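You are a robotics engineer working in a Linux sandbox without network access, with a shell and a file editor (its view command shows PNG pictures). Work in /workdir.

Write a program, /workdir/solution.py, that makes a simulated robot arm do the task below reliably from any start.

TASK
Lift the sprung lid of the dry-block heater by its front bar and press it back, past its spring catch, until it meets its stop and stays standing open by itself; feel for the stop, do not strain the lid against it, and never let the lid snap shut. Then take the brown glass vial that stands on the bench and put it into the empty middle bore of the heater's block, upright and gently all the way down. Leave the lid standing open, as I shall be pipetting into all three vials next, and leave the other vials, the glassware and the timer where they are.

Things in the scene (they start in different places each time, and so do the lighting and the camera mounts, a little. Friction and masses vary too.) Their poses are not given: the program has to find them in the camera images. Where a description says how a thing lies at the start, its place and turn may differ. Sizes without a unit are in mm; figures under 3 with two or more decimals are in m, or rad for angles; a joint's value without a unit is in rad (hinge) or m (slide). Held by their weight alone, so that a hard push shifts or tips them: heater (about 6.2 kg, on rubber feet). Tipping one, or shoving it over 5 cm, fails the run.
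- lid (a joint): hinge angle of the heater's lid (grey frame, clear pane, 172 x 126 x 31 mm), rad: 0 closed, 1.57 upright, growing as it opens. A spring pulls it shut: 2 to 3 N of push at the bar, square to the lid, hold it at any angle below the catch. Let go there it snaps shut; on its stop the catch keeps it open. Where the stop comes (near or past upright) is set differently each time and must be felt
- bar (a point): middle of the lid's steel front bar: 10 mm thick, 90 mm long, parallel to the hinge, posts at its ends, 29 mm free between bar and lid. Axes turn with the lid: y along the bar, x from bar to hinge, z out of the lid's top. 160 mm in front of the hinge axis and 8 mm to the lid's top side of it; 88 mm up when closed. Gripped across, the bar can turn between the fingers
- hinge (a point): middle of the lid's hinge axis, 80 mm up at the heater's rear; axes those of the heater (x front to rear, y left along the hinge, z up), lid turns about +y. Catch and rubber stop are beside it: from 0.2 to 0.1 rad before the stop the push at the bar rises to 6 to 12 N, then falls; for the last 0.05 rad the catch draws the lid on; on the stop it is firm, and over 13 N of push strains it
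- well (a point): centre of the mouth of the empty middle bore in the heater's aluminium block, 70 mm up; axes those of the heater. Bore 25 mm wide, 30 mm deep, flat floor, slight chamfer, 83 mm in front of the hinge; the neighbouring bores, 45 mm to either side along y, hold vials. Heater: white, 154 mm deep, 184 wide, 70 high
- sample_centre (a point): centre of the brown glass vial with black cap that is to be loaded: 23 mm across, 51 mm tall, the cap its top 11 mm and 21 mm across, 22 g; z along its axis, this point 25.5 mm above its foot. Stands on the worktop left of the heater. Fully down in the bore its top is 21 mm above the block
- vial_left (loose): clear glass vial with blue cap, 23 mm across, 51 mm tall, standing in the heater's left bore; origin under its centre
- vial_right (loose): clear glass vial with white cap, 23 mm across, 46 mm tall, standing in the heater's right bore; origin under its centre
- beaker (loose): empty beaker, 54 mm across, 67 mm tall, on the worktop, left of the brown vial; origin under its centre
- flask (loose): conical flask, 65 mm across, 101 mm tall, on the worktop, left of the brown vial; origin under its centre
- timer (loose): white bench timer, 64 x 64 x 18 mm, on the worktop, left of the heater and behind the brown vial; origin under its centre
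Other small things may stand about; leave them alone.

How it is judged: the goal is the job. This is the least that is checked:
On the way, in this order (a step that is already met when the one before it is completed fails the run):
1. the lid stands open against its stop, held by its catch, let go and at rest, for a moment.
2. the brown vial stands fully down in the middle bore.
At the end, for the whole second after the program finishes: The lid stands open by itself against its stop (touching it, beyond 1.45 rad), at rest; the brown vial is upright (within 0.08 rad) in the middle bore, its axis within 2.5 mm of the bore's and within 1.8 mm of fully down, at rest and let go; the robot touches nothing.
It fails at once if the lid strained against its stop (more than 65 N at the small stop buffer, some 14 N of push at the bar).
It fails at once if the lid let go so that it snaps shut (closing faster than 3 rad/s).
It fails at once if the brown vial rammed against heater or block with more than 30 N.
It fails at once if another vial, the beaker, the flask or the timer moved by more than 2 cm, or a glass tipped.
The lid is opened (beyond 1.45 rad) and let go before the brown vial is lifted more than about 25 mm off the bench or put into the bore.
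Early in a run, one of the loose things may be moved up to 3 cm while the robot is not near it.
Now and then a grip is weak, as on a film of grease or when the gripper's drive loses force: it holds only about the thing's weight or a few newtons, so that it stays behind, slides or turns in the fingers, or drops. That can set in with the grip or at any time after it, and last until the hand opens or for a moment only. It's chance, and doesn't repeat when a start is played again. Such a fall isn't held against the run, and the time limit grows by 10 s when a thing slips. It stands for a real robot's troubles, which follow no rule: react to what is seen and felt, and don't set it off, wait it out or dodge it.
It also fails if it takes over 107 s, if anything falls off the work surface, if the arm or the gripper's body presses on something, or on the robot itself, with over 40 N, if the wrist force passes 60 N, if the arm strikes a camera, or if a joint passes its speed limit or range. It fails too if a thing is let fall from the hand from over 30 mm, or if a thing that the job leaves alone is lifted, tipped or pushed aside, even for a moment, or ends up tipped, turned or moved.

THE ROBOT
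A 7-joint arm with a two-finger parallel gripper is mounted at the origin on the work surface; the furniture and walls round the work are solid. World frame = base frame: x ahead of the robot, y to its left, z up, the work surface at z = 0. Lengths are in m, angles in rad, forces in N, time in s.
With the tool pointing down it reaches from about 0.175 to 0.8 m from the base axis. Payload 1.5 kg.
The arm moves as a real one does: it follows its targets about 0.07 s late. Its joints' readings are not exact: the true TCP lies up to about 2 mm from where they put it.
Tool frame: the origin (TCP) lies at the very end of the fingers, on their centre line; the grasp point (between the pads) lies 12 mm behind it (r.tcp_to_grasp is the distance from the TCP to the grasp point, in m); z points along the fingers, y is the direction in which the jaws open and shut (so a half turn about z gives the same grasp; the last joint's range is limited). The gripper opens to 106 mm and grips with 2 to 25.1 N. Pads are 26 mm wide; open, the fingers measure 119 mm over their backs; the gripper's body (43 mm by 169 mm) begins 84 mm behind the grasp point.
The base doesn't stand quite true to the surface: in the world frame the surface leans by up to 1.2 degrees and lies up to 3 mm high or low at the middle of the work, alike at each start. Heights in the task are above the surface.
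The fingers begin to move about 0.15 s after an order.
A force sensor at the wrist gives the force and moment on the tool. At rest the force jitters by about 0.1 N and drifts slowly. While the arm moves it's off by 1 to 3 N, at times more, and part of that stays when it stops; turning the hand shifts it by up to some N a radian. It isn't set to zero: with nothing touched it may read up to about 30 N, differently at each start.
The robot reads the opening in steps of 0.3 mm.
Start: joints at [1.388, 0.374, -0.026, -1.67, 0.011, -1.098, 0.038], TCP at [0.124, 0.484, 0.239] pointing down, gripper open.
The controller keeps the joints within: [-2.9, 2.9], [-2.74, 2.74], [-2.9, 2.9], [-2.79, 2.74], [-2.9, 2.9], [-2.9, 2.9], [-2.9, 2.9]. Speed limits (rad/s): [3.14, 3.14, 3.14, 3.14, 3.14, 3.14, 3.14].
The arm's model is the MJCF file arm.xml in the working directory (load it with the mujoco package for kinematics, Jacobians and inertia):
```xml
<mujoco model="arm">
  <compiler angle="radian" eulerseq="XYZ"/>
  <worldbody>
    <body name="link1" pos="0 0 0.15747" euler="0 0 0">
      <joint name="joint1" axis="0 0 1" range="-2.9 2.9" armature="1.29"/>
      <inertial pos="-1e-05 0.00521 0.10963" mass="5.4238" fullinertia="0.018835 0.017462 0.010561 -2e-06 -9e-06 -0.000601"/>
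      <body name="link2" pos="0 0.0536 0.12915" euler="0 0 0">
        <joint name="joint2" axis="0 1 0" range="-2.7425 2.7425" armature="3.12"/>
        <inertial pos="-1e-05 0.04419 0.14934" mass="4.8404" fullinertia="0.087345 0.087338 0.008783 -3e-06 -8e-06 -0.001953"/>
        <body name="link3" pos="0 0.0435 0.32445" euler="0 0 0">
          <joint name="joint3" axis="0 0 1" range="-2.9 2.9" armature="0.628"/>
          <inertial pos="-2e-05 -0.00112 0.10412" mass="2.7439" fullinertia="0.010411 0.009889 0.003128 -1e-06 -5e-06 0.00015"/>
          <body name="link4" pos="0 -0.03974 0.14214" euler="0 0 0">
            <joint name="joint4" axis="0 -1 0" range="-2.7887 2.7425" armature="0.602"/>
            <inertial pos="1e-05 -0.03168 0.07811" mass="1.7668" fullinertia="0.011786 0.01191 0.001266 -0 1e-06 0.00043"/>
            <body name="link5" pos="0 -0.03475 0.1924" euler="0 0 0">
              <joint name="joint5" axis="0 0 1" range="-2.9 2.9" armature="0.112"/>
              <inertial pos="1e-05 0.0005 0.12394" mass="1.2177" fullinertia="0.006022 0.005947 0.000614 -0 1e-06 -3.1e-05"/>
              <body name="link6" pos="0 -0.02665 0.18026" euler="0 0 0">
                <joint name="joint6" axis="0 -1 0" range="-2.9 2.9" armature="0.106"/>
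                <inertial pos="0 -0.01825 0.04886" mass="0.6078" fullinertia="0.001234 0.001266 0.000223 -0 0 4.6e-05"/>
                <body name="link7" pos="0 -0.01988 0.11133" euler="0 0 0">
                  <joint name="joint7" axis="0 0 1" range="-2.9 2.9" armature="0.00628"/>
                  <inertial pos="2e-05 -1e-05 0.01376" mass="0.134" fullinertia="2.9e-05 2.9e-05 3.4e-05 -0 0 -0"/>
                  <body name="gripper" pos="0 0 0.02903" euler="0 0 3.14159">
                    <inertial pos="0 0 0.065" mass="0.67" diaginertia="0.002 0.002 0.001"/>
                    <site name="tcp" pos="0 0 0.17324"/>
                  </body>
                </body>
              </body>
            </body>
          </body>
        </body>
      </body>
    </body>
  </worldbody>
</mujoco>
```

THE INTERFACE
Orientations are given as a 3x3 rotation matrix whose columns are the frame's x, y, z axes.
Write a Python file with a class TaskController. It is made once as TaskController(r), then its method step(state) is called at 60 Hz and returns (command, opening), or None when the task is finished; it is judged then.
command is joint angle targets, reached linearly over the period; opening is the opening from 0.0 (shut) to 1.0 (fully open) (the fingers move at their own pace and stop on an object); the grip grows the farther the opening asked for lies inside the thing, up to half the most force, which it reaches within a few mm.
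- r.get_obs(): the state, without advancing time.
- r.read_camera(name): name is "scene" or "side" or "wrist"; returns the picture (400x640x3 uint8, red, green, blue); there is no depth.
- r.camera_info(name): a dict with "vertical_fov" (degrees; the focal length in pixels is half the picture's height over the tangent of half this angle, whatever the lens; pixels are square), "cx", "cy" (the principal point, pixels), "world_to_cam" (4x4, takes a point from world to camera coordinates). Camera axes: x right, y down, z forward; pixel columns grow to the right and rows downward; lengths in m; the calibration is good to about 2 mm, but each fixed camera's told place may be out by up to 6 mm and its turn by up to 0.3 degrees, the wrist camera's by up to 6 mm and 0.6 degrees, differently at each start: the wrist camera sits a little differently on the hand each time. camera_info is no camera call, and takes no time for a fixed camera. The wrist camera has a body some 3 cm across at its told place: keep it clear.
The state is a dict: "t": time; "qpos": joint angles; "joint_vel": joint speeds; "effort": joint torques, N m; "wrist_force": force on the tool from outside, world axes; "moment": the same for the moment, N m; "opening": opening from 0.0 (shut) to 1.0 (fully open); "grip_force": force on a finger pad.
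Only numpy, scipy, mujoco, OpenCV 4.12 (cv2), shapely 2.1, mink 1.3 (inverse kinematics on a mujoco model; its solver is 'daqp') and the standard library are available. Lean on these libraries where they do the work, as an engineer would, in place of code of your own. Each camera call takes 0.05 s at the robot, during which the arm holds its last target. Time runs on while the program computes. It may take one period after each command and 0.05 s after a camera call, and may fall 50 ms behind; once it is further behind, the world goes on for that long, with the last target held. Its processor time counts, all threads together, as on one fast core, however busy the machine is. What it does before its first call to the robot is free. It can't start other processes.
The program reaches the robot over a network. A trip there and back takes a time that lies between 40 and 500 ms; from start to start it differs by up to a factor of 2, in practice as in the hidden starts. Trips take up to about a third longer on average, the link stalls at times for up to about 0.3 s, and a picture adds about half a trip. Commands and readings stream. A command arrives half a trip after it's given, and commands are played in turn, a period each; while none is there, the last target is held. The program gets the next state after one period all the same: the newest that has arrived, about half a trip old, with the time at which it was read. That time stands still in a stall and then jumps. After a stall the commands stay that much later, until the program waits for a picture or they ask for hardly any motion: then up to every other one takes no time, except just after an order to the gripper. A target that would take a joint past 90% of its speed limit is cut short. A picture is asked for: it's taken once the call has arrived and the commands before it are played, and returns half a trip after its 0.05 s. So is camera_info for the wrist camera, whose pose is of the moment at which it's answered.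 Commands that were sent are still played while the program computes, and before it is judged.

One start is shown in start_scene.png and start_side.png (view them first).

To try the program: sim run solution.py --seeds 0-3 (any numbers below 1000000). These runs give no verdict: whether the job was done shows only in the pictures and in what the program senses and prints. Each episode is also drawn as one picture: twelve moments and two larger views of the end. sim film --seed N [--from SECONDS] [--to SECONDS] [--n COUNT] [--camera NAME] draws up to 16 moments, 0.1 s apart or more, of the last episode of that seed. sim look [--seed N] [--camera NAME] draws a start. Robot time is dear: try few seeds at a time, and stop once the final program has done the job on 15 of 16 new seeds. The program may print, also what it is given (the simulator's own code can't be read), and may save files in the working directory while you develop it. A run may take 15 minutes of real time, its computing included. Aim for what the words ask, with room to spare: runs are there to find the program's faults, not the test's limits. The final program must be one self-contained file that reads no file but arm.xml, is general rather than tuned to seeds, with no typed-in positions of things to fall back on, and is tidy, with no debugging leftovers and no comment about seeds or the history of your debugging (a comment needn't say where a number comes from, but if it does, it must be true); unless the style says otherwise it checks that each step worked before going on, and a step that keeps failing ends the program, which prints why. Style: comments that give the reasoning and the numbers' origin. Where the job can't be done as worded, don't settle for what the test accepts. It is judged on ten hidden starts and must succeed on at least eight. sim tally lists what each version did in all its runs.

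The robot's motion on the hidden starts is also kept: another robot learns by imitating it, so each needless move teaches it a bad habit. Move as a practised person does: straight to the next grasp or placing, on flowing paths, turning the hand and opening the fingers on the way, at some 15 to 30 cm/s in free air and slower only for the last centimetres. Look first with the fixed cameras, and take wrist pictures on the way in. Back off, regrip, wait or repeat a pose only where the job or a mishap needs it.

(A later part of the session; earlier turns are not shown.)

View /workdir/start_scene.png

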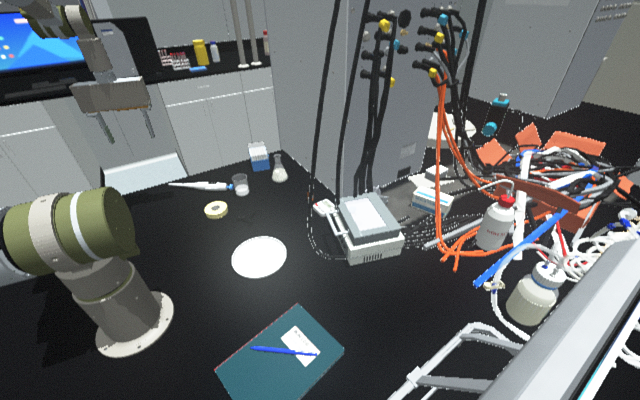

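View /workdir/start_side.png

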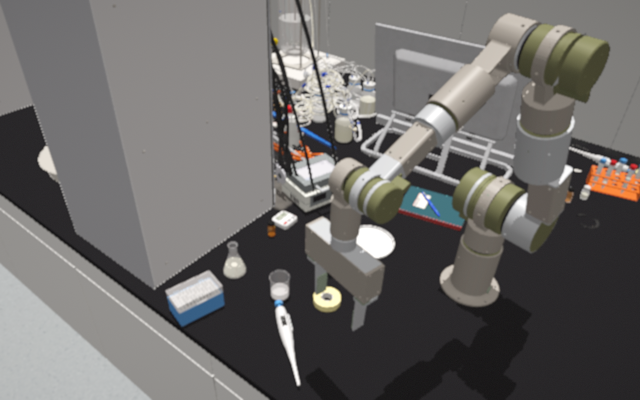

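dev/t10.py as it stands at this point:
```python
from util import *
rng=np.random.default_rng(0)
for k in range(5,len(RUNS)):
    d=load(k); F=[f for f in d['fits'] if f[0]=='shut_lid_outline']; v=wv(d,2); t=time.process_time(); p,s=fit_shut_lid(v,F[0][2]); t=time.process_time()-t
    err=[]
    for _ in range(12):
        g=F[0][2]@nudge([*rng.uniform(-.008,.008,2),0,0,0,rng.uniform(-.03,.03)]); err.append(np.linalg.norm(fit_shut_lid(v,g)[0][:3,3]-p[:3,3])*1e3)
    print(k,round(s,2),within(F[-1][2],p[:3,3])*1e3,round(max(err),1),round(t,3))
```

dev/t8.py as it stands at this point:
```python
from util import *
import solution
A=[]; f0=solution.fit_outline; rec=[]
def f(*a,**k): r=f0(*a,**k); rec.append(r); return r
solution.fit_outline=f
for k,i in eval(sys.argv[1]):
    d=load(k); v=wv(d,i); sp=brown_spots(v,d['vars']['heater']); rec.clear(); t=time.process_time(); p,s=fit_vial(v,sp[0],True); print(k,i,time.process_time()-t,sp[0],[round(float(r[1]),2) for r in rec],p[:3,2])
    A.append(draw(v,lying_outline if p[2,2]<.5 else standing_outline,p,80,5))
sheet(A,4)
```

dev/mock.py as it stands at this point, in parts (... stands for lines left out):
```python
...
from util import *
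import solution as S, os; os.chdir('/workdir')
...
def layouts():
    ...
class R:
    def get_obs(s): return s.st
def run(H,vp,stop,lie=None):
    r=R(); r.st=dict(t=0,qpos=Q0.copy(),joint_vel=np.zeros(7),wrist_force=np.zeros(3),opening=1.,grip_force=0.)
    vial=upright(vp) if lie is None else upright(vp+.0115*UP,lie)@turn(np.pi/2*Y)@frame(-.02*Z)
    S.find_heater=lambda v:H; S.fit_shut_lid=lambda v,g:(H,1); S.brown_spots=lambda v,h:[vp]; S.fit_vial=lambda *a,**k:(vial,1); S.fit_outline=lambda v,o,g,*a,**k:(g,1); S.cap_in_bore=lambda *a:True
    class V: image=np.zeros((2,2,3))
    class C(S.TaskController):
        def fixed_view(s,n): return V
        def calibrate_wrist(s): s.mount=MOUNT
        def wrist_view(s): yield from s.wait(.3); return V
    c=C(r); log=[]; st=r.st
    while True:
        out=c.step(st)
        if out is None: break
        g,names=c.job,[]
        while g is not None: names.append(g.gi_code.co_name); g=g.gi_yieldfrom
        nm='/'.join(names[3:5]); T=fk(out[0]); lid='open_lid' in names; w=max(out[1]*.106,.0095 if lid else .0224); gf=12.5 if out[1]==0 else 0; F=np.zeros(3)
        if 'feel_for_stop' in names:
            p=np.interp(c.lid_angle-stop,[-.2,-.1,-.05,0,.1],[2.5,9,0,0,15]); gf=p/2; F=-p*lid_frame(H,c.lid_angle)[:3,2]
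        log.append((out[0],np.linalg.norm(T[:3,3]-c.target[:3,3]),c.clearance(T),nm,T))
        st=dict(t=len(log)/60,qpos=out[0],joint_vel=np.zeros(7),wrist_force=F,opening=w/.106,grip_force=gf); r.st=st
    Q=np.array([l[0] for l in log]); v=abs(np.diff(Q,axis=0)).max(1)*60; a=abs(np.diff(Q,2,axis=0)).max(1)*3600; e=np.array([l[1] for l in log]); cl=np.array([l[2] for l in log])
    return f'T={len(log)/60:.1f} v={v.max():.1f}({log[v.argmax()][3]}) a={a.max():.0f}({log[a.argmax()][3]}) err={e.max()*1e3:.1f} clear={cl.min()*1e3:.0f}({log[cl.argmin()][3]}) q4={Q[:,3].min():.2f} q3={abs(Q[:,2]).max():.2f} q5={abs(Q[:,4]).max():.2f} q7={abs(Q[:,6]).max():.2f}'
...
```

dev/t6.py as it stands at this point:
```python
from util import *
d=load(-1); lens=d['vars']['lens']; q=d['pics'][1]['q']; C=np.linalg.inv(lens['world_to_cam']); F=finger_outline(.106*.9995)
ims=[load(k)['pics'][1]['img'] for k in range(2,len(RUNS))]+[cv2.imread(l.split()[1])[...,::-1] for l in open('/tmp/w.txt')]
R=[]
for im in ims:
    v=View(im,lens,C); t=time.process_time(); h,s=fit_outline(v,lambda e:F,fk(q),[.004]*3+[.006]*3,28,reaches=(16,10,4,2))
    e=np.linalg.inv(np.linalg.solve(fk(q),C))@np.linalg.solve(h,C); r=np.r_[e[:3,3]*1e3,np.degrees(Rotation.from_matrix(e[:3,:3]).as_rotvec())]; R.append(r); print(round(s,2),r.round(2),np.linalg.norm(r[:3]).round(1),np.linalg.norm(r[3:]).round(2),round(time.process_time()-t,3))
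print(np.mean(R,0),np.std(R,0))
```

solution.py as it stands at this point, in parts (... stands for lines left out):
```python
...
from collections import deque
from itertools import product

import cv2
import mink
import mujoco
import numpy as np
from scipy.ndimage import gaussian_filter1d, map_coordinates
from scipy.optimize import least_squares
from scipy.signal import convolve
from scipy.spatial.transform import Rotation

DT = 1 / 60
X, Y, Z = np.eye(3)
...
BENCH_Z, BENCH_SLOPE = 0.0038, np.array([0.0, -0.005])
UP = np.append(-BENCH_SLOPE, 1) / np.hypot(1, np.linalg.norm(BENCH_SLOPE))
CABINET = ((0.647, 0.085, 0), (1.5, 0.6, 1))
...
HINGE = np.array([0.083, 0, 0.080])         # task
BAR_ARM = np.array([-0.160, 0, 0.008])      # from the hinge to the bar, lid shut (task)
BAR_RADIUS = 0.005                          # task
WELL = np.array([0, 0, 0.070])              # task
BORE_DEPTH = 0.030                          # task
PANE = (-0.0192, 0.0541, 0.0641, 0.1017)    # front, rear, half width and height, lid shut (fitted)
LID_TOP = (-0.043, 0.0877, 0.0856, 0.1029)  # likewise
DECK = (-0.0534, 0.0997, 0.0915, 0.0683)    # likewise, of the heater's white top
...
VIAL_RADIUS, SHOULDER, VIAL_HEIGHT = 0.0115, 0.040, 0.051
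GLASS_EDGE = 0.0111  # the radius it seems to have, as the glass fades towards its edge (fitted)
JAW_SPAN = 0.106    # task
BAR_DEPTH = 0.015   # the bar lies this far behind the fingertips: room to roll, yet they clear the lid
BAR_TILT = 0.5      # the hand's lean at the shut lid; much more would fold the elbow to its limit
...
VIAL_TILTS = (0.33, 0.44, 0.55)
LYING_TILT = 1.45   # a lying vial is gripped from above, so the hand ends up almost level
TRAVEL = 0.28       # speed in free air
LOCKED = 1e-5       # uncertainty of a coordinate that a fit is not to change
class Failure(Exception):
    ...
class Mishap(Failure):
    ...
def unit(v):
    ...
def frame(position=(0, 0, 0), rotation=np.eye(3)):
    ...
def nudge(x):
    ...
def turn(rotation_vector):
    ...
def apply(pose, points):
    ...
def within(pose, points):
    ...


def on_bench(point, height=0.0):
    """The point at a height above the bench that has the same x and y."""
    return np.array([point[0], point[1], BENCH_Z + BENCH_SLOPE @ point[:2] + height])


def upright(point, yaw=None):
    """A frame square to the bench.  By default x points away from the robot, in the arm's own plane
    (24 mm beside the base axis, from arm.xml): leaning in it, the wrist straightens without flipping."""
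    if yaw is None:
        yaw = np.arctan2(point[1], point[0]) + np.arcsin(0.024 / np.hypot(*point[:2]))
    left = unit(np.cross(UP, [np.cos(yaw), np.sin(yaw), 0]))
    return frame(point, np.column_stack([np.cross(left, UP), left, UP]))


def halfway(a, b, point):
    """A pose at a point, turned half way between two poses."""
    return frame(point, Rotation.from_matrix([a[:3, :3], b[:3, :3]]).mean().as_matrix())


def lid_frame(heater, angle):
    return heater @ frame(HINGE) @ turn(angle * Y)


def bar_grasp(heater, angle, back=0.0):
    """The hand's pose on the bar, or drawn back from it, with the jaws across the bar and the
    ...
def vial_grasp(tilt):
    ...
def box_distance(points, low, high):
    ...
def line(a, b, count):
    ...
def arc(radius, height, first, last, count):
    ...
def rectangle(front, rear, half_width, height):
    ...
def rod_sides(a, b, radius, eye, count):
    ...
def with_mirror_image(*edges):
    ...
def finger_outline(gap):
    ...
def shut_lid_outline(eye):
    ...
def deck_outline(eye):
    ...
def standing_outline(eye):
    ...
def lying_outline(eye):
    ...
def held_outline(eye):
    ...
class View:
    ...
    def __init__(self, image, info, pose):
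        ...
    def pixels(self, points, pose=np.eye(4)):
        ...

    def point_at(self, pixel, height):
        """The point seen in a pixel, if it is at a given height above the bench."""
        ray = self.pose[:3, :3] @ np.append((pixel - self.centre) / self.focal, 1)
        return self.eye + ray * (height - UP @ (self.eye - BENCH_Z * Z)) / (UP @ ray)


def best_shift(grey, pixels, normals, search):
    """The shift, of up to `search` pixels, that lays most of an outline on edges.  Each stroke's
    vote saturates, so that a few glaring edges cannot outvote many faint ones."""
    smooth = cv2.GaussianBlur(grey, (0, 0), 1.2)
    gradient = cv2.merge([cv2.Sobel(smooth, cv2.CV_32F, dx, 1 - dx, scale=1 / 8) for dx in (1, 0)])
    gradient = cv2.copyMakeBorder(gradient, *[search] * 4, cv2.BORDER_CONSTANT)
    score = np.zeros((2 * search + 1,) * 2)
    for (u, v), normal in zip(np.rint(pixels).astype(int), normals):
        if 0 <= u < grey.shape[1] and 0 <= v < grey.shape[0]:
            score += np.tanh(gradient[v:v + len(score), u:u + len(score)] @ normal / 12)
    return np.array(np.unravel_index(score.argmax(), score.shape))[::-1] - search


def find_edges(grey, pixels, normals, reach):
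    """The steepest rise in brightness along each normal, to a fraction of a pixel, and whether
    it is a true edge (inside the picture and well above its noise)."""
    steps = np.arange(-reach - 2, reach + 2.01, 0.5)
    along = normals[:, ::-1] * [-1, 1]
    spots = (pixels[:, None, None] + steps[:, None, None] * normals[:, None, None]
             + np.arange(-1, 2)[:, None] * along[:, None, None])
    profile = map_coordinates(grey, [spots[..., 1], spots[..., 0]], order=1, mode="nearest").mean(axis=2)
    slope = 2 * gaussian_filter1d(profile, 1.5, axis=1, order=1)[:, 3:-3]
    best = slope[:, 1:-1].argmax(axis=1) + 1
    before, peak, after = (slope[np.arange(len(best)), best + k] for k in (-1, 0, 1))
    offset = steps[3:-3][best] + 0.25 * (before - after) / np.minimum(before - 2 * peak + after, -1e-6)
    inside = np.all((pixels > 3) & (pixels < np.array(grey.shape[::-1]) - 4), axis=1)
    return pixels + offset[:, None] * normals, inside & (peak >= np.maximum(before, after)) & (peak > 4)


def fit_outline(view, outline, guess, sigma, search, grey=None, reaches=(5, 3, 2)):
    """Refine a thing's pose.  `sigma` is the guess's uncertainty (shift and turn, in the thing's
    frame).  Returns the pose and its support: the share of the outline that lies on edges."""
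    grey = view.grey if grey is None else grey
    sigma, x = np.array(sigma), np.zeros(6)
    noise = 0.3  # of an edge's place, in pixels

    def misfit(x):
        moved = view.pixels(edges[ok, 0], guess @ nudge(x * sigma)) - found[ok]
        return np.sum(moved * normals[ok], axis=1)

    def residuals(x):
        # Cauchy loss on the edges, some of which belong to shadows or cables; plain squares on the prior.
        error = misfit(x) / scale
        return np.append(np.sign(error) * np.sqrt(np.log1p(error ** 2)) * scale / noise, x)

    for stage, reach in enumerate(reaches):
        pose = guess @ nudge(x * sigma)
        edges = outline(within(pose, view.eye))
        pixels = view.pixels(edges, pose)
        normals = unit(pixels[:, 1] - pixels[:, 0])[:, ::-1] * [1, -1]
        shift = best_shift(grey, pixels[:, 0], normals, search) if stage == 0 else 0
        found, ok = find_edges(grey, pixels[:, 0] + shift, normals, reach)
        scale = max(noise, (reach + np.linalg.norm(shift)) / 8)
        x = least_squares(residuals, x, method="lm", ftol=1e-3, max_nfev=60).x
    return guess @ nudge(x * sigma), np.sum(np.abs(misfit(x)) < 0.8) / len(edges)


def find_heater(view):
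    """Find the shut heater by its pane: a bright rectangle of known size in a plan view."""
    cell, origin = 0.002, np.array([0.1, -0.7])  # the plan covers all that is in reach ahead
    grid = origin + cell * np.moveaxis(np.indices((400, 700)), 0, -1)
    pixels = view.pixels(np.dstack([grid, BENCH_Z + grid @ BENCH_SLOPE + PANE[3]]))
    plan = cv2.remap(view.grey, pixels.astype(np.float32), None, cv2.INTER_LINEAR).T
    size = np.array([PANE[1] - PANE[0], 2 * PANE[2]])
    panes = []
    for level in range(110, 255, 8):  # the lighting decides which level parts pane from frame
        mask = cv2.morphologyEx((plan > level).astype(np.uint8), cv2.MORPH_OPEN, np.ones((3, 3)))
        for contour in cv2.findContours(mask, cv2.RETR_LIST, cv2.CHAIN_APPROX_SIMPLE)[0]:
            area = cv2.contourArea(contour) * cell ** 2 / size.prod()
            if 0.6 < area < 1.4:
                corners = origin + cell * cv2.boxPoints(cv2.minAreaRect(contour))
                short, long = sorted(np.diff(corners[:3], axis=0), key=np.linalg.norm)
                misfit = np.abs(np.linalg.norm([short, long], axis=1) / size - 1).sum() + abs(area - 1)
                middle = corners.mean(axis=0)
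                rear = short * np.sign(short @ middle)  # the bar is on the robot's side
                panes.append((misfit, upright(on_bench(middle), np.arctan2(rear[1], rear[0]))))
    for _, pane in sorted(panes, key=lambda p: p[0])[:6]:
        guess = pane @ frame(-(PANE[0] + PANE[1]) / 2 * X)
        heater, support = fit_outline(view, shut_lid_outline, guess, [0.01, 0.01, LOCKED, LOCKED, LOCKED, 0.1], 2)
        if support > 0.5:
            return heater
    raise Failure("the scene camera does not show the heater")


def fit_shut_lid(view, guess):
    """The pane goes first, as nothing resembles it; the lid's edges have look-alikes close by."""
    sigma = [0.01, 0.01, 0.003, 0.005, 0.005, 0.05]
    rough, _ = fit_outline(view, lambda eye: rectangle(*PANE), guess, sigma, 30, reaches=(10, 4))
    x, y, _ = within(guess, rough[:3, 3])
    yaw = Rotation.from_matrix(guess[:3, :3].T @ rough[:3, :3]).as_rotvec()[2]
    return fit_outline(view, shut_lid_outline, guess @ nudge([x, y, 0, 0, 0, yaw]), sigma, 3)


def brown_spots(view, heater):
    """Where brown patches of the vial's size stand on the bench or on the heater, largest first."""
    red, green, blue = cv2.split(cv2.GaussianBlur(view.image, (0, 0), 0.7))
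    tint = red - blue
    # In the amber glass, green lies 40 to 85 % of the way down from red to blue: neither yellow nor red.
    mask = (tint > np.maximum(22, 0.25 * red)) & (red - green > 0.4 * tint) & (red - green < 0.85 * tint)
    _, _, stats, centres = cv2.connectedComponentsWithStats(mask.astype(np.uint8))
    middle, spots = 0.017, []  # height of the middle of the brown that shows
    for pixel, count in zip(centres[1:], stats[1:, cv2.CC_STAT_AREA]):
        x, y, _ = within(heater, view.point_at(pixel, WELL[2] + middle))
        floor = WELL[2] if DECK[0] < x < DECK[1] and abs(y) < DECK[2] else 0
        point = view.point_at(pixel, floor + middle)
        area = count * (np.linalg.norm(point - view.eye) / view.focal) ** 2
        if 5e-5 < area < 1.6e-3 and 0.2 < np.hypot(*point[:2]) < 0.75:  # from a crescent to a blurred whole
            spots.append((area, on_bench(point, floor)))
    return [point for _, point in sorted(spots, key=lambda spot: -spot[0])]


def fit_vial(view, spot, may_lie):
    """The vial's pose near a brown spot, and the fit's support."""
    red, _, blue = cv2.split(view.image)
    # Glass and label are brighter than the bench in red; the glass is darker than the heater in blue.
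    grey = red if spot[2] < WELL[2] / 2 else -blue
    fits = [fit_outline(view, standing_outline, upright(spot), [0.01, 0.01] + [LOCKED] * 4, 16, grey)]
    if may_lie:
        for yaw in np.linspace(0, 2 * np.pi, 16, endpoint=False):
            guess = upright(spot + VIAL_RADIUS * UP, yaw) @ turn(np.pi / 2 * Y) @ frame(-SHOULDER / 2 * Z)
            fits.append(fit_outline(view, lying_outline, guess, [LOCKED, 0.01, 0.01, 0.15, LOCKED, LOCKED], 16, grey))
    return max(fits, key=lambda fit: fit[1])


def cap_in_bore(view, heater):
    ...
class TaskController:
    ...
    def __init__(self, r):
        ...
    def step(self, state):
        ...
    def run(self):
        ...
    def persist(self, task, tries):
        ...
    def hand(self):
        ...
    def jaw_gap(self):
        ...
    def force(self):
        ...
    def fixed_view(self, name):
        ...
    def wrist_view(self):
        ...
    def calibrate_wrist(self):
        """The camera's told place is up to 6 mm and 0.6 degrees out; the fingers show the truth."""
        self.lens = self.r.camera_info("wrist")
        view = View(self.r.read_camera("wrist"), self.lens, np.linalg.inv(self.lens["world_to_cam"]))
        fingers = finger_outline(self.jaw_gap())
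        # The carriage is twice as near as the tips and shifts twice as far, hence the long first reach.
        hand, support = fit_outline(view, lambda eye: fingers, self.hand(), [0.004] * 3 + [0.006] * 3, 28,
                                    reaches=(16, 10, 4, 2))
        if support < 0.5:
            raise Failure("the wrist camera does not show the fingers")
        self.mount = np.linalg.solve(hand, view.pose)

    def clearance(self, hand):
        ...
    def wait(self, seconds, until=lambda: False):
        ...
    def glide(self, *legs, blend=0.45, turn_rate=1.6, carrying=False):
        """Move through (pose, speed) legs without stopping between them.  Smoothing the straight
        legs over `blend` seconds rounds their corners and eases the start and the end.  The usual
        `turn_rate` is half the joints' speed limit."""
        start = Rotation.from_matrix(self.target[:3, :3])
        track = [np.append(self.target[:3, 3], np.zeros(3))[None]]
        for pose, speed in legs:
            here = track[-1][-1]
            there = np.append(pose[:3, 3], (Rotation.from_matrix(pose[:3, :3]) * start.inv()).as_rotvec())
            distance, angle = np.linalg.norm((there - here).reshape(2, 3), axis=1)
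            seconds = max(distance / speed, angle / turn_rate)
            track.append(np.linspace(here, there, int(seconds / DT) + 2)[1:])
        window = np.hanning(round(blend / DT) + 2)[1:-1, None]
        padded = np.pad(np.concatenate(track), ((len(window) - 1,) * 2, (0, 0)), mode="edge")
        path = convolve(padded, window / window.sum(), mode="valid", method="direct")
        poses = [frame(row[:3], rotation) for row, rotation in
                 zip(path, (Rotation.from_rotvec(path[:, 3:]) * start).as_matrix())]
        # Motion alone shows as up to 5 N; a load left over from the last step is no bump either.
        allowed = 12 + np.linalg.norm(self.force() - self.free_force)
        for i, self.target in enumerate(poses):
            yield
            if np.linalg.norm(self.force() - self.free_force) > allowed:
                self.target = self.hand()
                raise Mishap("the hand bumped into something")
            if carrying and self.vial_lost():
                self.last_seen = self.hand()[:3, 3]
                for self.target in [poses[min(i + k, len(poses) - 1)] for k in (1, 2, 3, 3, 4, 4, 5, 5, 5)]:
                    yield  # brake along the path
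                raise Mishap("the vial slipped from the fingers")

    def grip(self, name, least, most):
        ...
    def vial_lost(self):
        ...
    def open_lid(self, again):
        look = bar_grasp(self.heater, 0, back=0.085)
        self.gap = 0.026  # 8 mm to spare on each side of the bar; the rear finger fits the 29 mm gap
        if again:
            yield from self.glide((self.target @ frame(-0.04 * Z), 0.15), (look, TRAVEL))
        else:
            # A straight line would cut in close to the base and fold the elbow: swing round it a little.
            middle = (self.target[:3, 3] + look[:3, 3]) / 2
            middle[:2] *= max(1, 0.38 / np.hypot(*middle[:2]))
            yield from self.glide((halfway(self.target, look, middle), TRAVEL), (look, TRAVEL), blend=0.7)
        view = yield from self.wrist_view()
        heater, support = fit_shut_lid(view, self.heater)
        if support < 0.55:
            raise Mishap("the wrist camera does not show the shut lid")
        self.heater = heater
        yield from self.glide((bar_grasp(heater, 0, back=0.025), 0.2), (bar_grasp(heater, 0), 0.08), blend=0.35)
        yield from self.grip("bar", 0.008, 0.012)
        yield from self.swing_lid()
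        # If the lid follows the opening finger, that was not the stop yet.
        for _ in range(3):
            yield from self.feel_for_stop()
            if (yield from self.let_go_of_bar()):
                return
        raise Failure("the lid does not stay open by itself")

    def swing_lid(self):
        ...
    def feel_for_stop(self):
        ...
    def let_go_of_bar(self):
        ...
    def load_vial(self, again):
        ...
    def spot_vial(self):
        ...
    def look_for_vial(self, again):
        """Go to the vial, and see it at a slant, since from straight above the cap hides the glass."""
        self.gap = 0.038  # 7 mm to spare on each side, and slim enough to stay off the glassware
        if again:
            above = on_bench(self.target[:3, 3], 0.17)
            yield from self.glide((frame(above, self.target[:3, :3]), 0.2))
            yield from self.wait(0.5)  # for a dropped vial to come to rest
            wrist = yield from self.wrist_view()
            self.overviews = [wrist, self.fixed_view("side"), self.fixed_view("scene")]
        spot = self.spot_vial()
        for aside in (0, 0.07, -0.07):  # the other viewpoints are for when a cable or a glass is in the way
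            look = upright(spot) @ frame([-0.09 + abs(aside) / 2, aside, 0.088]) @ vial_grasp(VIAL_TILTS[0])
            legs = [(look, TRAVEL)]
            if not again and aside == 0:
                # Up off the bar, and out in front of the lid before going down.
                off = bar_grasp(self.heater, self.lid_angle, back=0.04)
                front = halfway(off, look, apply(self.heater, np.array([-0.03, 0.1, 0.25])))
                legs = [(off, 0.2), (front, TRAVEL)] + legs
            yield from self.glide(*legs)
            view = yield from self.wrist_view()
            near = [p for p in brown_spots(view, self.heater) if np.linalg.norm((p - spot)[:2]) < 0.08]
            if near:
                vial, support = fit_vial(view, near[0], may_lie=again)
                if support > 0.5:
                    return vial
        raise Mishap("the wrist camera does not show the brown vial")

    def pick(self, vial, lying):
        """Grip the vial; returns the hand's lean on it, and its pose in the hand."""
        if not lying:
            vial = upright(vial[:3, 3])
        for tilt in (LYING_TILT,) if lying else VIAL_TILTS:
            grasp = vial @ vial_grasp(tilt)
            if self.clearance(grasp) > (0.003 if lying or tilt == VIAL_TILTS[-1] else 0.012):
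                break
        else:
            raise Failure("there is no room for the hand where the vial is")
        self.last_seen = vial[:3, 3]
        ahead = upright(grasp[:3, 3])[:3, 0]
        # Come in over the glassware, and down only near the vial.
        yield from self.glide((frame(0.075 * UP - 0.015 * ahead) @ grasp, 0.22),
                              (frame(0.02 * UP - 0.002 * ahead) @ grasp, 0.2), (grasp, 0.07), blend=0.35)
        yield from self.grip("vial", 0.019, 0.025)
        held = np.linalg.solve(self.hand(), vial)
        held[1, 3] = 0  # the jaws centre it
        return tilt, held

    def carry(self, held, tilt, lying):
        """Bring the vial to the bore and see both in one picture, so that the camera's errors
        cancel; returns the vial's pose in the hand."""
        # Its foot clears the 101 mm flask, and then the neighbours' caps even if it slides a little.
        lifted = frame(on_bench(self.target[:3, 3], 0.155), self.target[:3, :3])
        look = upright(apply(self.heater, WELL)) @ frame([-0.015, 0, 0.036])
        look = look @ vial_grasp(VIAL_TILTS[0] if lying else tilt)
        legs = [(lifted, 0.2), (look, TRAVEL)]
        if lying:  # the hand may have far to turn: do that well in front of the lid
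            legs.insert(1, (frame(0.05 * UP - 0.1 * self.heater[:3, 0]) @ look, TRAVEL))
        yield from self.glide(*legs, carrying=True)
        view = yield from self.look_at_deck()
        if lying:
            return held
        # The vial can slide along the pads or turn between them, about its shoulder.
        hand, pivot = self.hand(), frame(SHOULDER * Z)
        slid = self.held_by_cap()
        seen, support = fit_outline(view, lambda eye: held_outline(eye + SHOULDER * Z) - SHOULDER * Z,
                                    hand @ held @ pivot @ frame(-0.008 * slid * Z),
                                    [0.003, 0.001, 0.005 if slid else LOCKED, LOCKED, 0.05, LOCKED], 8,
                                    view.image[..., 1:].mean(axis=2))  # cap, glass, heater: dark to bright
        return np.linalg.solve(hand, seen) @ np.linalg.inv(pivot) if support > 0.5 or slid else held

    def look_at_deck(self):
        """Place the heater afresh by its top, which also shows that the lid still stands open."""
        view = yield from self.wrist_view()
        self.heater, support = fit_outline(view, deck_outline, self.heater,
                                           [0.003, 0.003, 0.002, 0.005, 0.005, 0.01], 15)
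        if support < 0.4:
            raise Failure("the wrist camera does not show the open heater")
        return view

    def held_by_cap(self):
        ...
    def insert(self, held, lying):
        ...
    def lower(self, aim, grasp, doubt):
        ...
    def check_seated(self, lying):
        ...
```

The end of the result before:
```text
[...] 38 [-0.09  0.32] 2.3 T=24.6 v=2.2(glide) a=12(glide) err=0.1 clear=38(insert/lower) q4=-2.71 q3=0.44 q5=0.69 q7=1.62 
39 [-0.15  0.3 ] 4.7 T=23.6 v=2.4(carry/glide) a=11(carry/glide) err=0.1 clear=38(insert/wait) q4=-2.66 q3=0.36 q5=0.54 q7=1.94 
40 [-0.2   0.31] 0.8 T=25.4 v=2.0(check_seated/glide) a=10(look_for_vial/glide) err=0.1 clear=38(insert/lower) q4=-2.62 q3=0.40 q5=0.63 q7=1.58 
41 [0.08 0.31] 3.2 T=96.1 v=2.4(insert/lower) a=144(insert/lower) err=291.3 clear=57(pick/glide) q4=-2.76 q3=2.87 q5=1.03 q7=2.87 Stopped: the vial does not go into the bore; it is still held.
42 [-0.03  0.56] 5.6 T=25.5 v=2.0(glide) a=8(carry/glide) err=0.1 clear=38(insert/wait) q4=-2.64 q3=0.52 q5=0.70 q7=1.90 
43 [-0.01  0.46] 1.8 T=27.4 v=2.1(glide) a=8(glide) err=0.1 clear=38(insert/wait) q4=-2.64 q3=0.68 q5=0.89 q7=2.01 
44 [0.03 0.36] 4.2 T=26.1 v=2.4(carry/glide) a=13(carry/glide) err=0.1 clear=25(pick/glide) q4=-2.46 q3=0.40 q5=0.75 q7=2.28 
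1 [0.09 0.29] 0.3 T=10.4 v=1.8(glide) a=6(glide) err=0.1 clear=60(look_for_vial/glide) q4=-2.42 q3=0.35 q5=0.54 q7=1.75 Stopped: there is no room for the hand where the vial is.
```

```bash
cd /workdir; python - <<'E'
s=open('solution.py').read()
def rep(a,b):
    global s
    assert s.count(a)==1,(a,s.count(a)); s=s.replace(a,b)
def cut(a,b,new=''):
    global s
    i=s.index(a); j=s.index(b,i); s=s[:i]+new+s[j:]
cut("def fit_shut_lid(","def brown_spots(")
rep("fit_shut_lid(view, self.heater)","""fit_outline(view, shut_lid_outline, self.heater,
                                      [0.01, 0.01, 0.003, 0.005, 0.005, 0.05], (0.02, 0.02, 0))""")
cut("def best_shift(","def find_edges(",'''def project_outline(view, outline, pose):
    """An outline's points, their pixels, and the unit normals towards the brighter side."""
    strokes = outline(within(pose, view.eye))
    pixels = view.pixels(strokes, pose)
    return strokes[:, 0], pixels[:, 0], unit(pixels[:, 1] - pixels[:, 0])[:, ::-1] * [1, -1]


def best_shift(view, grey, outline, pose, search):
    """The shift of a thing, of up to `search` along each of its axes, that lays most of its outline
    on edges.  Each point's vote saturates, so that a few glaring edges cannot outvote many faint ones."""
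    points, pixels, normals = project_outline(view, outline, pose)
    pitch = 1.5 * np.median(np.linalg.norm(apply(pose, points) - view.eye, axis=1)) / view.focal  # 1.5 pixels
    shifts = pitch * np.array(list(product(*(range(-n, n + 1) for n in np.int_(np.array(search) / pitch)))))
    spots = view.pixels(points + shifts[:, None], pose).astype(np.float32)
    smooth = cv2.GaussianBlur(grey, (0, 0), 1.5)
    gradient = cv2.merge([cv2.Sobel(smooth, cv2.CV_32F, dx, 1 - dx, scale=1 / 8) for dx in (1, 0)])
    slopes = np.einsum("spk,pk->sp", cv2.remap(gradient, spots, None, cv2.INTER_LINEAR), normals)
    return shifts[np.tanh(slopes / 10).sum(axis=1).argmax()]


''')
cut("def fit_outline(","def find_heater(",'''def fit_outline(view, outline, guess, sigma, search, grey=None):
    """Refine a thing's pose.  `sigma` is the guess's uncertainty (shift and turn, in the thing's
    frame).  Returns the pose and its support: the share of the outline that lies on edges."""
    grey = view.grey if grey is None else grey
    sigma = np.array(sigma)
    x = np.append(best_shift(view, grey, outline, guess, search), np.zeros(3)) / sigma
    noise = 0.3  # of an edge's place, in pixels

    def misfit(x):
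        return np.sum((view.pixels(points[ok], guess @ nudge(x * sigma)) - found[ok]) * normals[ok], axis=1)

    def residuals(x):
        # Cauchy loss on the edges, some of which belong to shadows or cables; plain squares on the prior.
        error = misfit(x) / scale
        return np.append(np.sign(error) * np.sqrt(np.log1p(error ** 2)) * scale / noise, x)

    for reach, scale in ((5, 1.0), (3, 0.4), (2, noise)):
        points, pixels, normals = project_outline(view, outline, guess @ nudge(x * sigma))
        found, ok = find_edges(grey, pixels, normals, reach)
        x = least_squares(residuals, x, method="lm", ftol=1e-3, max_nfev=60).x
    return guess @ nudge(x * sigma), np.sum(np.abs(misfit(x)) < 0.8) / len(points)


''')
rep("heater, support = fit_outline(view, shut_lid_outline, guess, [0.01, 0.01, LOCKED, LOCKED, LOCKED, 0.1], 2)","""heater, support = fit_outline(view, shut_lid_outline, guess,
                                      [0.01, 0.01, LOCKED, LOCKED, LOCKED, 0.1], (0.004, 0.004, 0))""")
rep("[0.01, 0.01] + [LOCKED] * 4, 16, grey)]","[0.01, 0.01] + [LOCKED] * 4, (0.018, 0.018, 0), grey)]")
rep("fits.append(fit_outline(view, lying_outline, guess, [LOCKED, 0.01, 0.01, 0.15, LOCKED, LOCKED], 16, grey))","""fits.append(fit_outline(view, lying_outline, guess,
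                                    [LOCKED, 0.01, 0.01, 0.15, LOCKED, LOCKED], (0, 0.012, 0.016), grey))""")
cut("        # The carriage is twice","        if support < 0.5:","""        hand, support = fit_outline(view, lambda eye: fingers, self.hand(), [0.004] * 3 + [0.006] * 3, [0.008] * 3)
""")
rep("0.005, 0.005, 0.01], 15)","0.005, 0.005, 0.01], (0.012, 0.012, 0))")
rep("LOCKED, 0.05, LOCKED], 8,","LOCKED, 0.05, LOCKED], (0.006, 0, 0),")
# orientation as lean and spin
cut("def upright(","def lid_frame(",'''def heading(points):
    """The direction of the arm's plane when the hand is at a point; the plane runs 24 mm beside the
    base's axis (arm.xml).  A hand that leans within it lets the wrist straighten without flipping."""
    x, y = points[..., 0], points[..., 1]
    return np.arctan2(y, x) + np.arcsin(0.024 / np.hypot(x, y))


def upright(point, yaw=None):
    """A frame square to the bench; by default x points away from the robot."""
    yaw = heading(point) if yaw is None else yaw
    left = unit(np.cross(UP, [np.cos(yaw), np.sin(yaw), 0]))
    return frame(point, np.column_stack([np.cross(left, UP), left, UP]))


def pointing_down(points):
    """The hand's orientation when it hangs straight down with the camera away from the robot."""
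    return Rotation.from_euler("z", heading(points)) * Rotation.from_euler("x", np.pi)


def wrist_angles(pose):
    """A hand's lean in the arm's plane, its lean out of it, and its spin (nearly the last joint)."""
    return (pointing_down(pose[:3, 3]).inv() * Rotation.from_matrix(pose[:3, :3])).as_euler("YXZ")


def plan_path(start, legs, blend, turn_rate):
    """One pose for each period along (goal, speed) legs.  A goal is a pose, or a mere point that the
    hand passes while it turns.  Smoothing the straight legs over `blend` seconds rounds their
    corners and eases the start and the end."""
    goals = [start] + [goal for goal, _ in legs]
    points = np.array([goal if goal.ndim == 1 else goal[:3, 3] for goal in goals])
    lengths = np.linalg.norm(np.diff(points, axis=0), axis=1) + 1e-6
    way = np.append(0, np.cumsum(lengths))
    posed = [i for i, goal in enumerate(goals) if goal.ndim == 2]
    angles = make_interp_spline(way[posed], [wrist_angles(goals[i]) for i in posed], k=1)(way)
    seconds = np.maximum(lengths / [speed for _, speed in legs],
                         np.linalg.norm(np.diff(angles, axis=0), axis=1) / turn_rate)
    times = np.append(0, np.cumsum(seconds))
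    clock = np.clip(np.arange(-blend, times[-1] + blend + DT, DT), 0, times[-1])
    window = np.hanning(round(blend / DT) + 2)[1:-1, None]
    track = make_interp_spline(times, np.hstack([points, angles]), k=1)(clock)
    path = convolve(track, window / window.sum(), mode="valid", method="direct")[2:]
    rotations = pointing_down(path) * Rotation.from_euler("YXZ", path[:, 3:])
    return [frame(row[:3], rotation) for row, rotation in zip(path, rotations.as_matrix())]


''')
rep("from scipy.ndimage","from scipy.interpolate import make_interp_spline\nfrom scipy.ndimage")
cut('        """Move through (pose, speed) legs',"        # Motion alone shows",'''        """Move along legs without stopping between them, minding bumps and the load.  The usual
        `turn_rate` is half the joints' speed limit."""
        poses = plan_path(self.target, legs, blend, turn_rate)
''')
rep("(halfway(self.target, look, middle), TRAVEL)","(middle, TRAVEL)")
rep('''                front = halfway(off, look, apply(self.heater, np.array([-0.03, 0.1, 0.25])))
''','''                front = apply(self.heater, np.array([-0.03, 0.08, 0.25]))
''')
rep('''        if not lying:
            vial = upright(vial[:3, 3])
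''','''        if lying:
            # Where the last joint cannot turn far enough, the closing jaws turn the vial the rest.
            spin, shoulder = wrist_angles(vial @ vial_grasp(LYING_TILT))[2], frame(SHOULDER * Z)
            vial = vial @ shoulder @ turn((np.clip(spin, -2.8, 2.8) - spin) * X) @ np.linalg.inv(shoulder)
        else:
            vial = upright(vial[:3, 3])
''')
open('solution.py','w').write(s)
E
cd dev; sed -i 's/S.fit_shut_lid=lambda v,g:(H,1); //' mock.py
sed -i 's/^rng=/fit_shut_lid=lambda v,g: fit_outline(v,shut_lid_outline,g,[0.01, 0.01, 0.003, 0.005, 0.005, 0.05], (0.02, 0.02, 0))\nrng=/' t10.py
sed -i 's/,28,reaches=(16,10,4,2))/,[.008]*3)/' t6.py
(python t10.py > /tmp/a; python t6.py >>/tmp/a;  python t8.py "[(9,8),(10,8),(11,8),(12,8),(1,6),(2,4),(3,4),(1,4),(0,13)]" >> /tmp/a) &  python mock.py up > /tmp/b & python mock.py lie > /tmp/c; wait; cat /tmp/a; sort -t= -k3 -r /tmp/b | head -12; echo; sort -t= -k6 -n /tmp/b | grep -v insert/lower | head -5; cat /tmp/c
```

```text
5 0.83 [-0.003   0.0016  0.0018] 0.0 0.038
6 0.72 [-0.0104  0.0034  0.0055] 0.0 0.041
7 0.86 [-0.0011  0.0011  0.0016] 0.0 0.043
8 0.78 [ 0.0082 -0.0031 -0.0062] 8.3 0.046
9 0.77 [-0.029   0.0151  0.0167] 0.0 0.056
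10 0.91 [-0.006   0.0087  0.0073] 0.0 0.042
11 0.86 [ 0.0055 -0.0036 -0.0038] 0.0 0.04
12 0.82 [ 0.0944 -7.8189 -0.1545] 0.0 0.025
0.92 [-3.26 -2.98 -0.07  0.2   0.41  0.25] 4.4 0.52 0.434
0.9 [ 3.31 -1.95 -0.7   0.2   0.14  0.15] 3.9 0.28 0.238
0.9 [-1.2  -3.67 -2.68  0.09 -0.14 -0.37] 4.7 0.4 0.28
0.85 [-2.65 -0.53  3.33  0.3   0.17  0.14] 4.3 0.37 0.254
0.9 [-1.47  0.31  1.58  0.24  0.31  0.01] 2.2 0.39 0.253
0.84 [-2.13  5.   -1.9   0.08  0.02 -0.3 ] 5.8 0.31 0.254
0.88 [-0.6   3.05 -4.89  0.24  0.08  0.27] 5.8 0.37 0.255
0.9 [ 1.71  0.54  0.33  0.41 -0.14  0.25] 1.8 0.5 0.268
0.88 [ 1.72 -1.15  0.03  0.21 -0.14 -0.41] 2.1 0.49 0.233
0.9 [ 2.7  -2.33 -4.59  0.05  0.28  0.17] 5.8 0.33 0.329
0.9 [-2.71 -0.88  1.04 -0.22 -0.08 -0.06] 3.0 0.24 0.235
0.81 [4.4  1.38 2.99 0.6  0.26 0.03] 5.5 0.65 0.241
0.89 [ 0.83 -3.15  1.34  0.26 -0.15 -0.18] 3.5 0.35 0.253
0.88 [ 0.47  2.62  3.92  0.07 -0.09 -0.46] 4.7 0.48 0.265
0.88 [-1.77 -4.05  2.11  0.11  0.08 -0.33] 4.9 0.36 0.276
0.89 [ 1.64 -1.97 -0.99 -0.24  0.25 -0.5 ] 2.7 0.61 0.244
0.9 [-1.11  0.74  1.32  0.43  0.17  0.09] 1.9 0.47 0.252
0.86 [ 0.05  1.56  1.28  0.02 -0.29 -0.07] 2.0 0.3 0.22
0.92 [-0.69 -1.86 -3.08 -0.17 -0.14  0.23] 3.7 0.32 0.224
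0.88 [-0.94 -1.47  3.39  0.4  -0.12 -0.29] 3.8 0.51 0.239
0.87 [ 3.29  4.86 -1.25 -0.07  0.33  0.15] 6.0 0.37 0.234
0.9 [ 2.71 -3.02 -0.85 -0.22  0.27  0.24] 4.1 0.42 0.249
0.88 [-0.5  -3.93 -0.63  0.33  0.39 -0.36] 4.0 0.62 0.236
0.92 [-3.34  0.53 -2.65 -0.16 -0.28 -0.06] 4.3 0.33 0.256
0.91 [ 2.32  2.23 -1.96 -0.4  -0.1  -0.14] 3.8 0.43 0.254
0.9 [-0.95 -3.71  1.1   0.04  0.09  0.43] 4.0 0.44 0.245
0.92 [-1.73 -3.28 -3.83 -0.31  0.44  0.05] 5.3 0.54 0.233
0.92 [-4.17  3.18  0.59  0.11 -0.34 -0.49] 5.3 0.61 0.252
0.82 [-0.94  0.28  1.91  0.16  0.37 -0.46] 2.1 0.61 0.241
0.89 [-1.58  5.3  -0.05 -0.1   0.28 -0.44] 5.5 0.53 0.214
0.9 [ 2.49 -3.46 -1.09  0.06 -0.25 -0.09] 4.4 0.28 0.224
[-0.1324 -0.3814 -0.1608  0.0885  0.0666 -0.082 ] [2.2112 2.7819 2.2769 0.234  0.2314 0.2719]
9 8 0.46870942700000007 [0.4603 0.0061 0.0038] [0.37, 0.27, 0.29, 0.21, 0.48, 0.56, 0.52, 0.21, 0.21, 0.27, 0.27, 0.19, 0.27, 0.9, 0.81, 0.19, 0.23] [ 0.0735 -0.9973  0.005 ]
10 8 0.48480310299999974 [0.5044 0.0954 0.0033] [0.5, 0.29, 0.23, 0.54, 0.54, 0.5, 0.23, 0.29, 0.33, 0.35, 0.27, 0.27, 0.69, 0.44, 0.23, 0.35, 0.35] [-0.351  -0.9363  0.0047]
11 8 0.3977793140000001 [0.4969 0.0749 0.0034] [0.5, 0.35, 0.44, 0.31, 0.19, 0.29, 0.54, 0.52, 0.25, 0.31, 0.42, 0.29, 0.19, 0.21, 0.81, 0.73, 0.27] [ 0.426  -0.9047  0.0045]
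12 8 0.4341050070000003 [0.4871 0.0253 0.0037] [0.47, 0.31, 0.15, 0.33, 0.54, 0.52, 0.31, 0.23, 0.29, 0.33, 0.1, 0.38, 0.56, 0.83, 0.27, 0.21, 0.31] [-0.1215 -0.9926  0.005 ]
1 6 0.4121473790000003 [ 0.5362 -0.2679  0.0751] [0.43, 0.27, 0.15, 0.4, 0.4, 0.17, 0.17, 0.44, 0.35, 0.15, 0.23, 0.27, 0.38, 0.15, 0.15, 0.35, 0.44] [-0.8375  0.5464 -0.0027]
2 4 0.26443328099999963 [ 0.4549 -0.003   0.0038] [0.93, 0.33, 0.23, 0.23, 0.17, 0.31, 0.19, 0.27, 0.19, 0.25, 0.21, 0.29, 0.25, 0.29, 0.21, 0.23, 0.33] [0.    0.005 1.   ]
3 4 0.3004243320000004 [0.6119 0.1814 0.0029] [0.9, 0.25, 0.19, 0.21, 0.15, 0.23, 0.1, 0.31, 0.25, 0.15, 0.15, 0.23, 0.21, 0.29, 0.29, 0.12, 0.15] [-0.     0.005  1.   ]
1 4 0.24403149699999993 [ 0.4536 -0.0038  0.0038] [0.57, 0.25, 0.19, 0.23, 0.29, 0.21, 0.27, 0.25, 0.23, 0.21, 0.21, 0.19, 0.15, 0.12, 0.23, 0.21, 0.23] [-0.     0.005  1.   ]
0 13 0.2713434690000005 [ 0.4657 -0.012   0.0039] [0.5, 0.12, 0.21, 0.19, 0.21, 0.29, 0.27, 0.15, 0.21, 0.27, 0.17, 0.12, 0.35, 0.21, 0.23, 0.19, 0.17] [0.    0.005 1.   ]
7 [-0.26  0.34]  T=21.9 v=2.1(look_for_vial/glide) a=20(look_for_vial/glide) err=0.1 clear=65(glide) q4=-2.38 q3=0.11 q5=0.07 q7=1.60 
10 [-0.31  0.31]  T=21.7 v=1.7(look_for_vial/glide) a=12(look_for_vial/glide) err=0.1 clear=56(look_for_vial/glide) q4=-2.33 q3=0.11 q5=0.05 q7=1.43 
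22 [-0.1   0.36]  T=21.5 v=1.5(look_for_vial/glide) a=9(look_for_vial/glide) err=0.1 clear=62(grip/wait) q4=-2.34 q3=0.11 q5=0.06 q7=1.82 
27 [0.02 0.24]  T=18.3 v=1.5(look_for_vial/glide) a=6(look_for_vial/glide) err=0.1 clear=17(insert/lower) q4=-2.50 q3=0.15 q5=0.05 q7=1.65 
16 [-0.15  0.22]  T=20.4 v=1.5(look_for_vial/glide) a=10(look_for_vial/glide) err=0.1 clear=45(look_for_vial/glide) q4=-2.31 q3=0.11 q5=0.06 q7=1.45 
25 [-0.27  0.48]  T=22.5 v=1.4(look_for_vial/glide) a=9(look_for_vial/glide) err=0.1 clear=65(grip/wait) q4=-2.36 q3=0.11 q5=0.05 q7=1.63 
13 [-0.24  0.43]  T=22.0 v=1.4(look_for_vial/glide) a=9(look_for_vial/glide) err=0.1 clear=65(grip/wait) q4=-2.35 q3=0.11 q5=0.05 q7=1.53 
26 [-0.21  0.3 ]  T=20.2 v=1.4(look_for_vial/glide) a=8(look_for_vial/glide) err=0.1 clear=54(insert/lower) q4=-2.48 q3=0.11 q5=0.05 q7=1.71 
1 [0.09 0.29]  T=18.5 v=1.4(check_seated/glide) a=6(check_seated/glide) err=0.1 clear=20(pick/glide) q4=-2.41 q3=0.12 q5=0.06 q7=1.75 
4 [-0.26  0.38]  T=22.1 v=1.3(look_for_vial/glide) a=8(look_for_vial/glide) err=0.1 clear=65(grip/wait) q4=-2.39 q3=0.12 q5=0.05 q7=1.59 
31 [-0.15  0.51]  T=22.2 v=1.3(look_for_vial/glide) a=8(look_for_vial/glide) err=0.1 clear=65(grip/wait) q4=-2.36 q3=0.11 q5=0.04 q7=1.61 
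11 [-0.26  0.26]  T=20.3 v=1.3(look_for_vial/glide) a=8(look_for_vial/glide) err=0.1 clear=54(insert/lower) q4=-2.40 q3=0.11 q5=0.04 q7=1.46 

1 [0.09 0.29]  T=18.5 v=1.4(check_seated/glide) a=6(check_seated/glide) err=0.1 clear=20(pick/glide) q4=-2.41 q3=0.12 q5=0.06 q7=1.75 
14 [-0.    0.29]  T=19.4 v=1.3(look_for_vial/glide) a=8(look_for_vial/glide) err=0.1 clear=20(pick/grip) q4=-2.33 q3=0.11 q5=0.06 q7=1.69 
19 [-0.2   0.25]  T=20.6 v=1.3(look_for_vial/glide) a=8(look_for_vial/glide) err=0.1 clear=26(look_for_vial/glide) q4=-2.32 q3=0.11 q5=0.04 q7=1.31 
41 [0.08 0.31]  T=19.5 v=1.2(look_for_vial/glide) a=6(look_for_vial/glide) err=0.1 clear=28(pick/grip) q4=-2.49 q3=0.14 q5=0.04 q7=1.76 
44 [0.03 0.36]  T=20.2 v=1.3(look_for_vial/glide) a=8(look_for_vial/glide) err=0.1 clear=41(pick/grip) q4=-2.34 q3=0.11 q5=0.05 q7=1.97 
3 [-0.06  0.27] 0.0 T=22.4 v=2.0(check_seated/glide) a=10(pick/glide) err=0.1 clear=10(carry/glide) q4=-2.63 q3=0.12 q5=0.05 q7=1.58 
4 [-0.26  0.38] 2.4 T=26.7 v=1.8(check_seated/glide) a=8(look_for_vial/glide) err=0.1 clear=38(insert/lower) q4=-2.50 q3=0.23 q5=0.26 q7=1.74 
5 [-0.06  0.27] 4.8 T=24.3 v=1.9(check_seated/glide) a=8(pick/glide) err=0.1 clear=38(insert/wait) q4=-2.56 q3=0.13 q5=0.23 q7=1.68 
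6 [-0.21  0.39] 0.9 T=23.6 v=2.0(check_seated/glide) a=9(pick/glide) err=0.1 clear=38(insert/lower) q4=-2.63 q3=0.14 q5=0.19 q7=1.66 
7 [-0.26  0.34] 3.3 T=27.5 v=2.1(look_for_vial/glide) a=20(look_for_vial/glide) err=0.1 clear=38(insert/lower) q4=-2.38 q3=0.19 q5=0.21 q7=2.73 
8 [-0.13  0.35] 5.7 T=24.2 v=1.7(check_seated/glide) a=8(look_for_vial/glide) err=0.1 clear=37(pick/glide) q4=-2.42 q3=0.10 q5=0.17 q7=1.66 
9 [-0.11  0.34] 1.8 T=23.6 v=1.9(check_seated/glide) a=7(pick/glide) err=0.1 clear=38(insert/wait) q4=-2.53 q3=0.20 q5=0.33 q7=1.73 
10 [-0.31  0.31] 4.2 T=27.2 v=1.7(check_seated/glide) a=12(look_for_vial/glide) err=0.1 clear=38(insert/wait) q4=-2.38 q3=0.11 q5=0.33 q7=2.54 
11 [-0.26  0.26] 0.4 T=24.2 v=1.7(check_seated/glide) a=9(pick/glide) err=0.1 clear=38(insert/wait) q4=-2.40 q3=0.11 q5=0.24 q7=1.46 
12 [-0.36  0.41] 2.8 T=25.2 v=1.7(check_seated/glide) a=7(pick/glide) err=0.1 clear=38(insert/lower) q4=-2.45 q3=0.23 q5=0.27 q7=1.84 
13 [-0.24  0.43] 5.2 T=26.5 v=1.8(check_seated/glide) a=9(look_for_vial/glide) err=0.1 clear=38(insert/lower) q4=-2.48 q3=0.11 q5=0.18 q7=1.59 
14 [-0.    0.29] 1.3 T=11.3 v=1.3(look_for_vial/glide) a=8(look_for_vial/glide) err=0.1 clear=63(look_for_vial/glide) q4=-2.33 q3=0.11 q5=0.06 q7=1.69 Stopped: there is no room for the hand where the vial is.
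15 [-0.24  0.42] 3.7 T=25.2 v=2.1(check_seated/glide) a=8(carry/glide) err=0.1 clear=38(insert/wait) q4=-2.69 q3=0.23 q5=0.25 q7=2.74 
16 [-0.15  0.22] 6.1 T=24.4 v=1.7(check_seated/glide) a=10(look_for_vial/glide) err=0.1 clear=7(pick/grip) q4=-2.44 q3=0.11 q5=0.28 q7=1.45 
17 [-0.27  0.55] 2.2 T=26.5 v=1.8(check_seated/glide) a=7(pick/glide) err=0.1 clear=38(insert/wait) q4=-2.48 q3=0.19 q5=0.35 q7=1.74 
18 [-0.18  0.25] 4.6 T=24.0 v=2.0(check_seated/glide) a=8(check_seated/glide) err=0.1 clear=38(insert/wait) q4=-2.61 q3=0.19 q5=0.56 q7=2.00 
19 [-0.2   0.25] 0.7 T=25.1 v=1.8(check_seated/glide) a=10(pick/glide) err=0.1 clear=26(look_for_vial/glide) q4=-2.48 q3=0.17 q5=0.60 q7=1.31 
20 [-0.09  0.34] 3.1 T=25.4 v=2.0(check_seated/glide) a=7(pick/glide) err=0.1 clear=38(insert/lower) q4=-2.59 q3=0.21 q5=0.21 q7=2.58 
21 [-0.18  0.44] 5.5 T=24.2 v=1.9(check_seated/glide) a=8(pick/glide) err=0.1 clear=38(insert/lower) q4=-2.57 q3=0.13 q5=0.14 q7=1.62 
22 [-0.1   0.36] 1.6 T=26.3 v=1.8(check_seated/glide) a=9(look_for_vial/glide) err=0.1 clear=38(insert/wait) q4=-2.45 q3=0.22 q5=0.49 q7=1.82 
23 [-0.16  0.32] 4.0 T=25.7 v=1.9(check_seated/glide) a=8(pick/glide) err=0.1 clear=38(insert/wait) q4=-2.57 q3=0.17 q5=0.52 q7=2.69 
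24 [-0.12  0.32] 0.1 T=23.2 v=1.7(check_seated/glide) a=10(pick/glide) err=0.1 clear=8(carry/glide) q4=-2.44 q3=0.11 q5=0.22 q7=1.68 
25 [-0.27  0.48] 2.5 T=27.1 v=1.8(check_seated/glide) a=9(look_for_vial/glide) err=0.1 clear=38(insert/lower) q4=-2.48 q3=0.22 q5=0.24 q7=1.65 
26 [-0.21  0.3 ] 4.9 T=24.8 v=1.7(check_seated/glide) a=8(look_for_vial/glide) err=0.1 clear=38(insert/wait) q4=-2.48 q3=0.12 q5=0.27 q7=1.71 
27 [0.02 0.24] 1.1 T=22.7 v=2.2(check_seated/glide) a=7(pick/glide) err=0.1 clear=25(carry/glide) q4=-2.71 q3=0.19 q5=0.19 q7=1.65 
28 [-0.2  0.6] 3.5 T=28.2 v=2.0(check_seated/glide) a=8(pick/glide) err=0.1 clear=38(insert/lower) q4=-2.60 q3=0.21 q5=0.17 q7=2.76 
29 [-0.21  0.39] 5.9 T=24.9 v=1.8(check_seated/glide) a=8(pick/glide) err=0.1 clear=38(insert/lower) q4=-2.50 q3=0.12 q5=0.22 q7=1.68 
30 [-0.19  0.31] 2.0 T=23.8 v=1.7(check_seated/glide) a=7(pick/glide) err=0.1 clear=38(insert/lower) q4=-2.42 q3=0.21 q5=0.25 q7=1.66 
31 [-0.15  0.51] 4.4 T=27.2 v=1.8(check_seated/glide) a=8(look_for_vial/glide) err=0.1 clear=38(insert/lower) q4=-2.51 q3=0.11 q5=0.16 q7=2.48 
32 [-0.27  0.32] 0.5 T=24.3 v=1.7(check_seated/glide) a=9(pick/glide) err=0.1 clear=38(insert/lower) q4=-2.43 q3=0.11 q5=0.15 q7=1.50 
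33 [-0.12  0.28] 2.9 T=24.3 v=1.9(check_seated/glide) a=7(pick/glide) err=0.1 clear=38(insert/wait) q4=-2.55 q3=0.22 q5=0.35 q7=2.37 
34 [-0.17  0.43] 5.3 T=26.4 v=2.0(check_seated/glide) a=8(pick/glide) err=0.1 clear=38(insert/wait) q4=-2.63 q3=0.26 q5=0.41 q7=1.76 
35 [0.09 0.35] 1.4 T=26.1 v=2.0(check_seated/glide) a=7(pick/glide) err=0.1 clear=17(carry/glide) q4=-2.59 q3=0.81 q5=1.08 q7=2.16 
36 [-0.24  0.26] 3.8 T=24.9 v=1.8(check_seated/glide) a=7(pick/glide) err=0.1 clear=38(insert/wait) q4=-2.48 q3=0.11 q5=0.21 q7=2.74 
37 [-0.1   0.35] 6.2 T=25.4 v=2.2(check_seated/glide) a=9(pick/glide) err=0.1 clear=38(insert/wait) q4=-2.71 q3=0.39 q5=0.51 q7=1.79 
38 [-0.09  0.32] 2.3 T=24.2 v=2.2(check_seated/glide) a=7(pick/glide) err=0.1 clear=38(insert/lower) q4=-2.71 q3=0.25 q5=0.25 q7=1.62 
39 [-0.15  0.3 ] 4.7 T=23.7 v=2.1(check_seated/glide) a=8(pick/glide) err=0.1 clear=38(insert/wait) q4=-2.66 q3=0.18 q5=0.43 q7=1.94 
40 [-0.2   0.31] 0.8 T=25.3 v=2.0(check_seated/glide) a=9(pick/glide) err=0.1 clear=38(insert/lower) q4=-2.63 q3=0.15 q5=0.13 q7=1.59 
41 [0.08 0.31] 3.2 T=25.6 v=2.2(check_seated/glide) a=7(pick/glide) err=0.1 clear=38(insert/wait) q4=-2.70 q3=0.33 q5=0.45 q7=2.75 
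42 [-0.03  0.56] 5.6 T=25.4 v=2.1(check_seated/glide) a=8(pick/glide) err=0.1 clear=38(insert/wait) q4=-2.64 q3=0.52 q5=0.70 q7=1.90 
43 [-0.01  0.46] 1.8 T=27.2 v=2.1(check_seated/glide) a=7(pick/glide) err=0.1 clear=38(insert/wait) q4=-2.64 q3=0.68 q5=0.89 q7=2.01 
44 [0.03 0.36] 4.2 T=26.2 v=1.8(check_seated/glide) a=8(carry/glide) err=0.1 clear=25(pick/glide) q4=-2.46 q3=0.40 q5=0.75 q7=2.28 
1 [0.09 0.29] 0.3 T=10.3 v=1.4(look_for_vial/glide) a=6(look_for_vial/glide) err=0.1 clear=63(grip/wait) q4=-2.41 q3=0.12 q5=0.06 q7=1.75 Stopped: there is no room for the hand where the vial is.
```

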